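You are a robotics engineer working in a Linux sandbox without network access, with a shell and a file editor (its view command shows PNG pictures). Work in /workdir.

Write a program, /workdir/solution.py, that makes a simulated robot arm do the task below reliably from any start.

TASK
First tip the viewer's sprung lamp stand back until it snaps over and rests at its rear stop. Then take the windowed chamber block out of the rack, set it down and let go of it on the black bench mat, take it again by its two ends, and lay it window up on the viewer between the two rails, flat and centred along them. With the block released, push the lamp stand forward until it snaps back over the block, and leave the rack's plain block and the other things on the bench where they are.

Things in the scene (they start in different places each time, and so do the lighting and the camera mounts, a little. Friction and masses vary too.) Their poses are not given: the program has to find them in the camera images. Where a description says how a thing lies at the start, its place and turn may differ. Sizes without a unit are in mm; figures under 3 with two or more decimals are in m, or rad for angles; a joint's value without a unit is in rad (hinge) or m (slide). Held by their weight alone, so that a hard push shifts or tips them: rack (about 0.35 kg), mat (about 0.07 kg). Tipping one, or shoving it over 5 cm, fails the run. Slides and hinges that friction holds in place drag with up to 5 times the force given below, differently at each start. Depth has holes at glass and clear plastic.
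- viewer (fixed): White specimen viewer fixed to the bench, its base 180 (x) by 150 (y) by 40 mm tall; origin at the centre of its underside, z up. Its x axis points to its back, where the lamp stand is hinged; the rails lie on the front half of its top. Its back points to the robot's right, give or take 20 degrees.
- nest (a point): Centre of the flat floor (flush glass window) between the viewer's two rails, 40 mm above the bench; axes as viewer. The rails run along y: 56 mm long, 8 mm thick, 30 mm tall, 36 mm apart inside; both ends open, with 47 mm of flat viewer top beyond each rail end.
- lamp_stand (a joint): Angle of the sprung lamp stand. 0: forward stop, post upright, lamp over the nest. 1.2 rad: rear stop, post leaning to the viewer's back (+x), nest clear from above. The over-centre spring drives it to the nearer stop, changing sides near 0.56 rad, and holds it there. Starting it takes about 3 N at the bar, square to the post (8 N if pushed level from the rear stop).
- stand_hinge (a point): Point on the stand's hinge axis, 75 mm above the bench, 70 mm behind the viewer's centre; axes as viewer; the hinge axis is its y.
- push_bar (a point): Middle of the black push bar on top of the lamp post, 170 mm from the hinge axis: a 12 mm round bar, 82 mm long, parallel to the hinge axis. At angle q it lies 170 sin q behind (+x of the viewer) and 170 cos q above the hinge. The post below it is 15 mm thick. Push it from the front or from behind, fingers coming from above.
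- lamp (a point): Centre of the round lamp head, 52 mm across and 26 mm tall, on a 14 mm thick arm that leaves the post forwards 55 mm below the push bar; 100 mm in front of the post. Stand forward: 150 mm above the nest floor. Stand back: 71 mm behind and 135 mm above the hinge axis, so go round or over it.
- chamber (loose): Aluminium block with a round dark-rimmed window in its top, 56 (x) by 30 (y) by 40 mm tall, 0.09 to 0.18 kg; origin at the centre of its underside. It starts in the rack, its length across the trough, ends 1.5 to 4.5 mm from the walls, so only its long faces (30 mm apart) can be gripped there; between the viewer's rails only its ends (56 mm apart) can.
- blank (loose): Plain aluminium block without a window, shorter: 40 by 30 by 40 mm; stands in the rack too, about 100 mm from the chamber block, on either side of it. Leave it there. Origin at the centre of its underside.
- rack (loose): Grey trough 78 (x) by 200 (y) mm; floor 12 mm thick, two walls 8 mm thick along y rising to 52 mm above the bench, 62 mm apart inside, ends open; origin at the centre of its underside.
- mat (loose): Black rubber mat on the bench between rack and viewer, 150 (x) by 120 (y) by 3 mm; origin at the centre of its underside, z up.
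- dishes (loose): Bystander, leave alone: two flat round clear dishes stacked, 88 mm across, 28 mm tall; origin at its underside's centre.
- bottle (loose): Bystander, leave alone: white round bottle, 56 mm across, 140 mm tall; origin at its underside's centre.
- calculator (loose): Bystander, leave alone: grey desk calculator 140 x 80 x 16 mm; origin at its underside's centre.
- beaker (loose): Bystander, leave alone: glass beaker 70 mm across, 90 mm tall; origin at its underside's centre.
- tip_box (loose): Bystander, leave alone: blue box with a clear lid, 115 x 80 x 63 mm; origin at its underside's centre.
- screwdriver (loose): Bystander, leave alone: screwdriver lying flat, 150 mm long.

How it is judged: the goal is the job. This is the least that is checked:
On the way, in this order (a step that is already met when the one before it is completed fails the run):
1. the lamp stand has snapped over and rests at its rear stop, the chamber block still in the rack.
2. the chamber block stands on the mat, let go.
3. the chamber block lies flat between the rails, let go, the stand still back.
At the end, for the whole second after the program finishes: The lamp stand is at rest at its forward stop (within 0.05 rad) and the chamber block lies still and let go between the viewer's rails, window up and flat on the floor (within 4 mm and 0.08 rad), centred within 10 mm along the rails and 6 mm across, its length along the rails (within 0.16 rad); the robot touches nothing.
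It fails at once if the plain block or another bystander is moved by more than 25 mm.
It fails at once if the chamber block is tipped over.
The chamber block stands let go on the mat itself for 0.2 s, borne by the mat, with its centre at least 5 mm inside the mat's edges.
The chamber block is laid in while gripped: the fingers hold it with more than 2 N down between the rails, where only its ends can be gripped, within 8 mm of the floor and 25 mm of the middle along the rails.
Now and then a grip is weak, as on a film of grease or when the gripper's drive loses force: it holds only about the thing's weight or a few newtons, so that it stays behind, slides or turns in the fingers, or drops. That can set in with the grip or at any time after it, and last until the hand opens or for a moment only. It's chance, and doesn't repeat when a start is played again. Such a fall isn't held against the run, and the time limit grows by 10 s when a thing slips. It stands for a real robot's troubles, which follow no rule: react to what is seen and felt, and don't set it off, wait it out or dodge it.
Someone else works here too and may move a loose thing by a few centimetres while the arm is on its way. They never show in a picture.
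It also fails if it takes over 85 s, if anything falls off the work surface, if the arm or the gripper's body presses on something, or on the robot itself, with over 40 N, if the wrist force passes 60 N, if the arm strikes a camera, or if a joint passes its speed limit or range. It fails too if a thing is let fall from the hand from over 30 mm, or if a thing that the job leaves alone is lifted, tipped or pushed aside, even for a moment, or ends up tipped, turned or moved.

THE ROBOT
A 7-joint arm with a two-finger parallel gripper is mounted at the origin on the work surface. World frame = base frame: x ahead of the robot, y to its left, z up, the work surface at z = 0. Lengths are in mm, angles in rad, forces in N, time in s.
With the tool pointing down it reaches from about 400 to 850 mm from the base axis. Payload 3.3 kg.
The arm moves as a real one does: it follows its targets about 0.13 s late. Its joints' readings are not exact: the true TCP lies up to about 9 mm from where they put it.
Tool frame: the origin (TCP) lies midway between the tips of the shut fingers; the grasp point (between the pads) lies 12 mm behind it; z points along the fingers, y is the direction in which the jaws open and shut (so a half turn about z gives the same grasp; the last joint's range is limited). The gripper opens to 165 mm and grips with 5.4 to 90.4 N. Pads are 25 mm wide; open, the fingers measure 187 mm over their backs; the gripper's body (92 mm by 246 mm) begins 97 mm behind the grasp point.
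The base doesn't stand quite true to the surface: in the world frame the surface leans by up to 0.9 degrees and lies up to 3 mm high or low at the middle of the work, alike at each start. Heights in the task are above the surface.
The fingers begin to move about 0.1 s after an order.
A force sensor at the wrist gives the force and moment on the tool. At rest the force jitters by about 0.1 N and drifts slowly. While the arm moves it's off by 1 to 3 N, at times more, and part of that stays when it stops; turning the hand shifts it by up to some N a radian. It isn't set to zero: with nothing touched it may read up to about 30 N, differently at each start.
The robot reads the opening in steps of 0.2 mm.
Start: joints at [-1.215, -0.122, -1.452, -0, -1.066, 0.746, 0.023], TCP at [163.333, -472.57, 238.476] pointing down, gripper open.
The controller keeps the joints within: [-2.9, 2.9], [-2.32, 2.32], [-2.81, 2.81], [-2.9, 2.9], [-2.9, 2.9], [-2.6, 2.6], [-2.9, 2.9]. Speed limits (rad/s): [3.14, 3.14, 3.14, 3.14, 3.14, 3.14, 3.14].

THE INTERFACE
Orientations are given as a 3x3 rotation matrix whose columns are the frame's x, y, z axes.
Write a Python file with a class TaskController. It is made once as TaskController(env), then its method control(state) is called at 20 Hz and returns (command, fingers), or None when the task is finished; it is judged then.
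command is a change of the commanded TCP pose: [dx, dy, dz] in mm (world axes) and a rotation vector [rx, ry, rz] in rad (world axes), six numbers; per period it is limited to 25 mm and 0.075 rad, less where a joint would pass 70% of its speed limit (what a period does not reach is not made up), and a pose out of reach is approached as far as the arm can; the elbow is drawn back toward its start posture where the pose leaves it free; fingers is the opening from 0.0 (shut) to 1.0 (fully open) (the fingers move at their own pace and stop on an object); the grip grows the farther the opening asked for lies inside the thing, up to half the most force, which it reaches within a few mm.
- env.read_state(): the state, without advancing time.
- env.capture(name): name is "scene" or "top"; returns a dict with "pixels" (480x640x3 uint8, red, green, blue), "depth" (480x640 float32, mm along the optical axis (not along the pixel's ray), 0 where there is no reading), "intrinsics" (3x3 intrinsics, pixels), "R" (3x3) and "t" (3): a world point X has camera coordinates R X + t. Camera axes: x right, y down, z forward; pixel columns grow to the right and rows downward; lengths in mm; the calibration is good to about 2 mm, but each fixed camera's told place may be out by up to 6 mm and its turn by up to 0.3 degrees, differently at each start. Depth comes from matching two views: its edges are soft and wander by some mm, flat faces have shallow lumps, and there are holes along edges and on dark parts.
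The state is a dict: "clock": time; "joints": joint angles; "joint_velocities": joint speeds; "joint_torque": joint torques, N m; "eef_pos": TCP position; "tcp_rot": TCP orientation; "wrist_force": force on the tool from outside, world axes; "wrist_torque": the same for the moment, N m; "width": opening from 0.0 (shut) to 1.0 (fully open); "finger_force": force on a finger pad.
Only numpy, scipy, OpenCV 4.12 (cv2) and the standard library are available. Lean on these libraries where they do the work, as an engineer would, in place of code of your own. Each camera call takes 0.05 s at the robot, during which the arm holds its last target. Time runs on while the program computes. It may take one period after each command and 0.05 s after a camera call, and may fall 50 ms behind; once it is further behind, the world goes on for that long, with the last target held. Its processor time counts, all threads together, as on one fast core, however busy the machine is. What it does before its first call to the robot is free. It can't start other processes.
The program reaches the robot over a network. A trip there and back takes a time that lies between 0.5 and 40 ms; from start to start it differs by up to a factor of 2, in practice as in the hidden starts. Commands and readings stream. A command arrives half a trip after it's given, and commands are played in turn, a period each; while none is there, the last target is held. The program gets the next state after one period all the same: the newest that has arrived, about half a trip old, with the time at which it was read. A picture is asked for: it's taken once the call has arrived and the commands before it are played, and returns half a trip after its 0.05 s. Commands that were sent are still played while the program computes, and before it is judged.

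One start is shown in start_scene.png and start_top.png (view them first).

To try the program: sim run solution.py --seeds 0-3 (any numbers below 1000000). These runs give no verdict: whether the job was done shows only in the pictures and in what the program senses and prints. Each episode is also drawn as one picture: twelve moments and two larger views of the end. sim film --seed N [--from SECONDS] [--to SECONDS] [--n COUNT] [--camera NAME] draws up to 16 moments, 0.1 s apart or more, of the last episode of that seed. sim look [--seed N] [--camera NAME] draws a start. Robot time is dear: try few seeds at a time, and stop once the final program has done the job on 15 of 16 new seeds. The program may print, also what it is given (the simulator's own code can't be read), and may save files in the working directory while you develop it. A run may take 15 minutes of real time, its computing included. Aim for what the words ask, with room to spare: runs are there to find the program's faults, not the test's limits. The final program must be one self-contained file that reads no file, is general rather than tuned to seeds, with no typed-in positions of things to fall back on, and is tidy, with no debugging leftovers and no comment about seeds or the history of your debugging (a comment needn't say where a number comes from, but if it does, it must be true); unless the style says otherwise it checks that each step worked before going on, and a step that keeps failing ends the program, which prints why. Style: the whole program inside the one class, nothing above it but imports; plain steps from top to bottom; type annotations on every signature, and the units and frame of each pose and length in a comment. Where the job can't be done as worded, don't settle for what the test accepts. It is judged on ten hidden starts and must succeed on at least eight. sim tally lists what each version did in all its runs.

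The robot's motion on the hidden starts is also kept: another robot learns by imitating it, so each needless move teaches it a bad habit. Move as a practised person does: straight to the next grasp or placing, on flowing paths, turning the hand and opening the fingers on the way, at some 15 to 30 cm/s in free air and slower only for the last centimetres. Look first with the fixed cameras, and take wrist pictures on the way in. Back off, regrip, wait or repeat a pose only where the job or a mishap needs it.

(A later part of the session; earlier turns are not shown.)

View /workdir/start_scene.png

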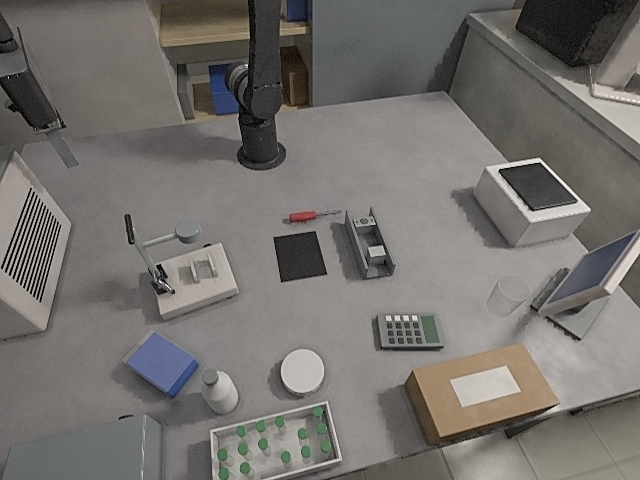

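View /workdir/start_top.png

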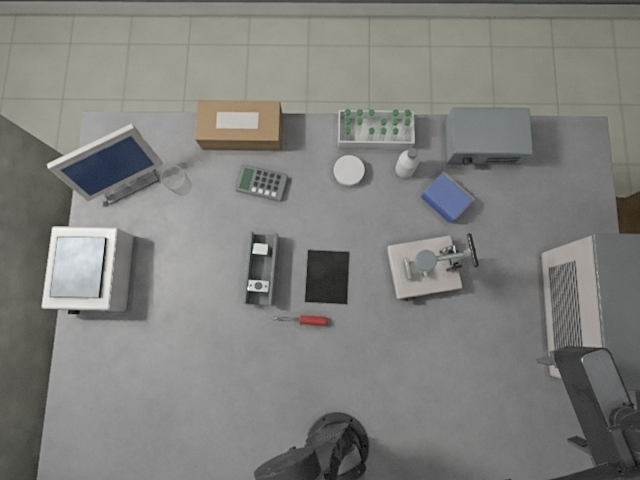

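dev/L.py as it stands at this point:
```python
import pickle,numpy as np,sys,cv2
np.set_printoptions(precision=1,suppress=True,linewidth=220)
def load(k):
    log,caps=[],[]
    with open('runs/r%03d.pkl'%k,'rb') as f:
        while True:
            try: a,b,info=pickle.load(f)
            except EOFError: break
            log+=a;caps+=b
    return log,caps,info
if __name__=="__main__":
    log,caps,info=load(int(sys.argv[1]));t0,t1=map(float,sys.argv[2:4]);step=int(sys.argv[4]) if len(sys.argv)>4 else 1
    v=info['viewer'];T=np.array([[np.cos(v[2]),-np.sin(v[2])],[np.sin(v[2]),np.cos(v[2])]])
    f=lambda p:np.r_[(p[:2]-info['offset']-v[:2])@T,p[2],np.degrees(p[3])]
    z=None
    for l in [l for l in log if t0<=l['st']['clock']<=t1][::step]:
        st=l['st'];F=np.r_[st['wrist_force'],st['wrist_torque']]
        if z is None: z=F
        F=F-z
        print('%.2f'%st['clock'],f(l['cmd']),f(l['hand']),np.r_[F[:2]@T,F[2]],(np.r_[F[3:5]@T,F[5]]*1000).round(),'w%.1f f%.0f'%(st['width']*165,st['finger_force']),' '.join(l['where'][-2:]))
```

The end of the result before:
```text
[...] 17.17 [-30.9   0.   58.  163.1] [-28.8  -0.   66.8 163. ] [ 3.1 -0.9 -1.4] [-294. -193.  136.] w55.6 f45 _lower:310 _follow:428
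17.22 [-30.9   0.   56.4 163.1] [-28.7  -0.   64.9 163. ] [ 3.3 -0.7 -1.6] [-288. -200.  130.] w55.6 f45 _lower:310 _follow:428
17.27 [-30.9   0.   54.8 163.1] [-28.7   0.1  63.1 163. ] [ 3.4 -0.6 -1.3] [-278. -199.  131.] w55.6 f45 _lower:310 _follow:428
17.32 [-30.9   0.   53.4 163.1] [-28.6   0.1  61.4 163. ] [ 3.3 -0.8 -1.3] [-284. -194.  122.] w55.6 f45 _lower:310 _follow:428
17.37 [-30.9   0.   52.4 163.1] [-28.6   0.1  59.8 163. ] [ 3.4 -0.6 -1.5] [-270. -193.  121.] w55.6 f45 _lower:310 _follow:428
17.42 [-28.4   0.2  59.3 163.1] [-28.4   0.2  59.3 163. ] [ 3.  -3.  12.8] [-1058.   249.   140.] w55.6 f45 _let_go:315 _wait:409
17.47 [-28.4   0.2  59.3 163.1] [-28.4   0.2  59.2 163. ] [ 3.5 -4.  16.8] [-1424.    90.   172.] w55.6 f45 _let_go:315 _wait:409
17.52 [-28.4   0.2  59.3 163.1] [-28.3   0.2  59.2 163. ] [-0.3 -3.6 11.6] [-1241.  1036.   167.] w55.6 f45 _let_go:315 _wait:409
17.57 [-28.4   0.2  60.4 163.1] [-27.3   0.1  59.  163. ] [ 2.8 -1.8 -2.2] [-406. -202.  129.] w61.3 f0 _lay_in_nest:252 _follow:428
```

```bash
cd /workdir; cat > dev/caps.py <<'E'
import sys;sys.path.insert(0,'dev')
from L import *
rows=[]
for k in sys.argv[1:]:
    log,caps,info=load(int(k));ims=[]
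    for t,n,c in caps[2:]:
        l=min(log,key=lambda l:abs(l['st']['clock']-t));p=l['st']['eef_pos'].copy();p[2]=50
        if l['hand'][1]<info['viewer'][1]-60 : p=np.r_[info['nest'][:2],80]
        u=c['intrinsics']@(c['R']@p+c['t']);u=u[:2]/u[2]
        im=cv2.warpAffine(c['pixels'][...,::-1],np.array([[3,0,140-3*u[0]],[0,3,170-3*u[1]]]),(280,300),flags=cv2.INTER_CUBIC)
        cv2.putText(im,'%s %.1f z%.0f'%(k,t,l['hand'][2]),(3,15),0,.5,(0,255,255));ims.append(im)
    while len(ims)%7: ims.append(ims[0]*0)
    rows+=[np.hstack(ims[i:i+7]) for i in range(0,len(ims),7)]
cv2.imwrite('dev/o.png',np.vstack(rows))
E
python3 dev/caps.py 0; python3 - <<'E'
import sys;sys.path.insert(0,'dev')
from L import *
log,caps,info=load(0)
print(sorted([(round(l['cpu'],3),round(l['st']['clock'],1)) for l in log])[-10:])
print([(round(a['st']['clock'],2),round(b['st']['clock']-a['st']['clock'],2)) for a,b in zip(log,log[1:]) if b['st']['clock']-a['st']['clock']>.06])
E
```

View /workdir/dev/o.png

```text
[(0.001, 20.0), (0.001, 20.0), (0.001, 20.1), (0.001, 20.4), (0.008, 6.5), (0.009, 6.8), (0.009, 11.7), (0.01, 19.8), (0.017, 9.7), (0.127, 0.0)]
[(0.0, 0.16), (6.46, 0.1), (6.81, 0.11), (9.72, 0.1), (11.72, 0.1), (19.77, 0.11)]
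```

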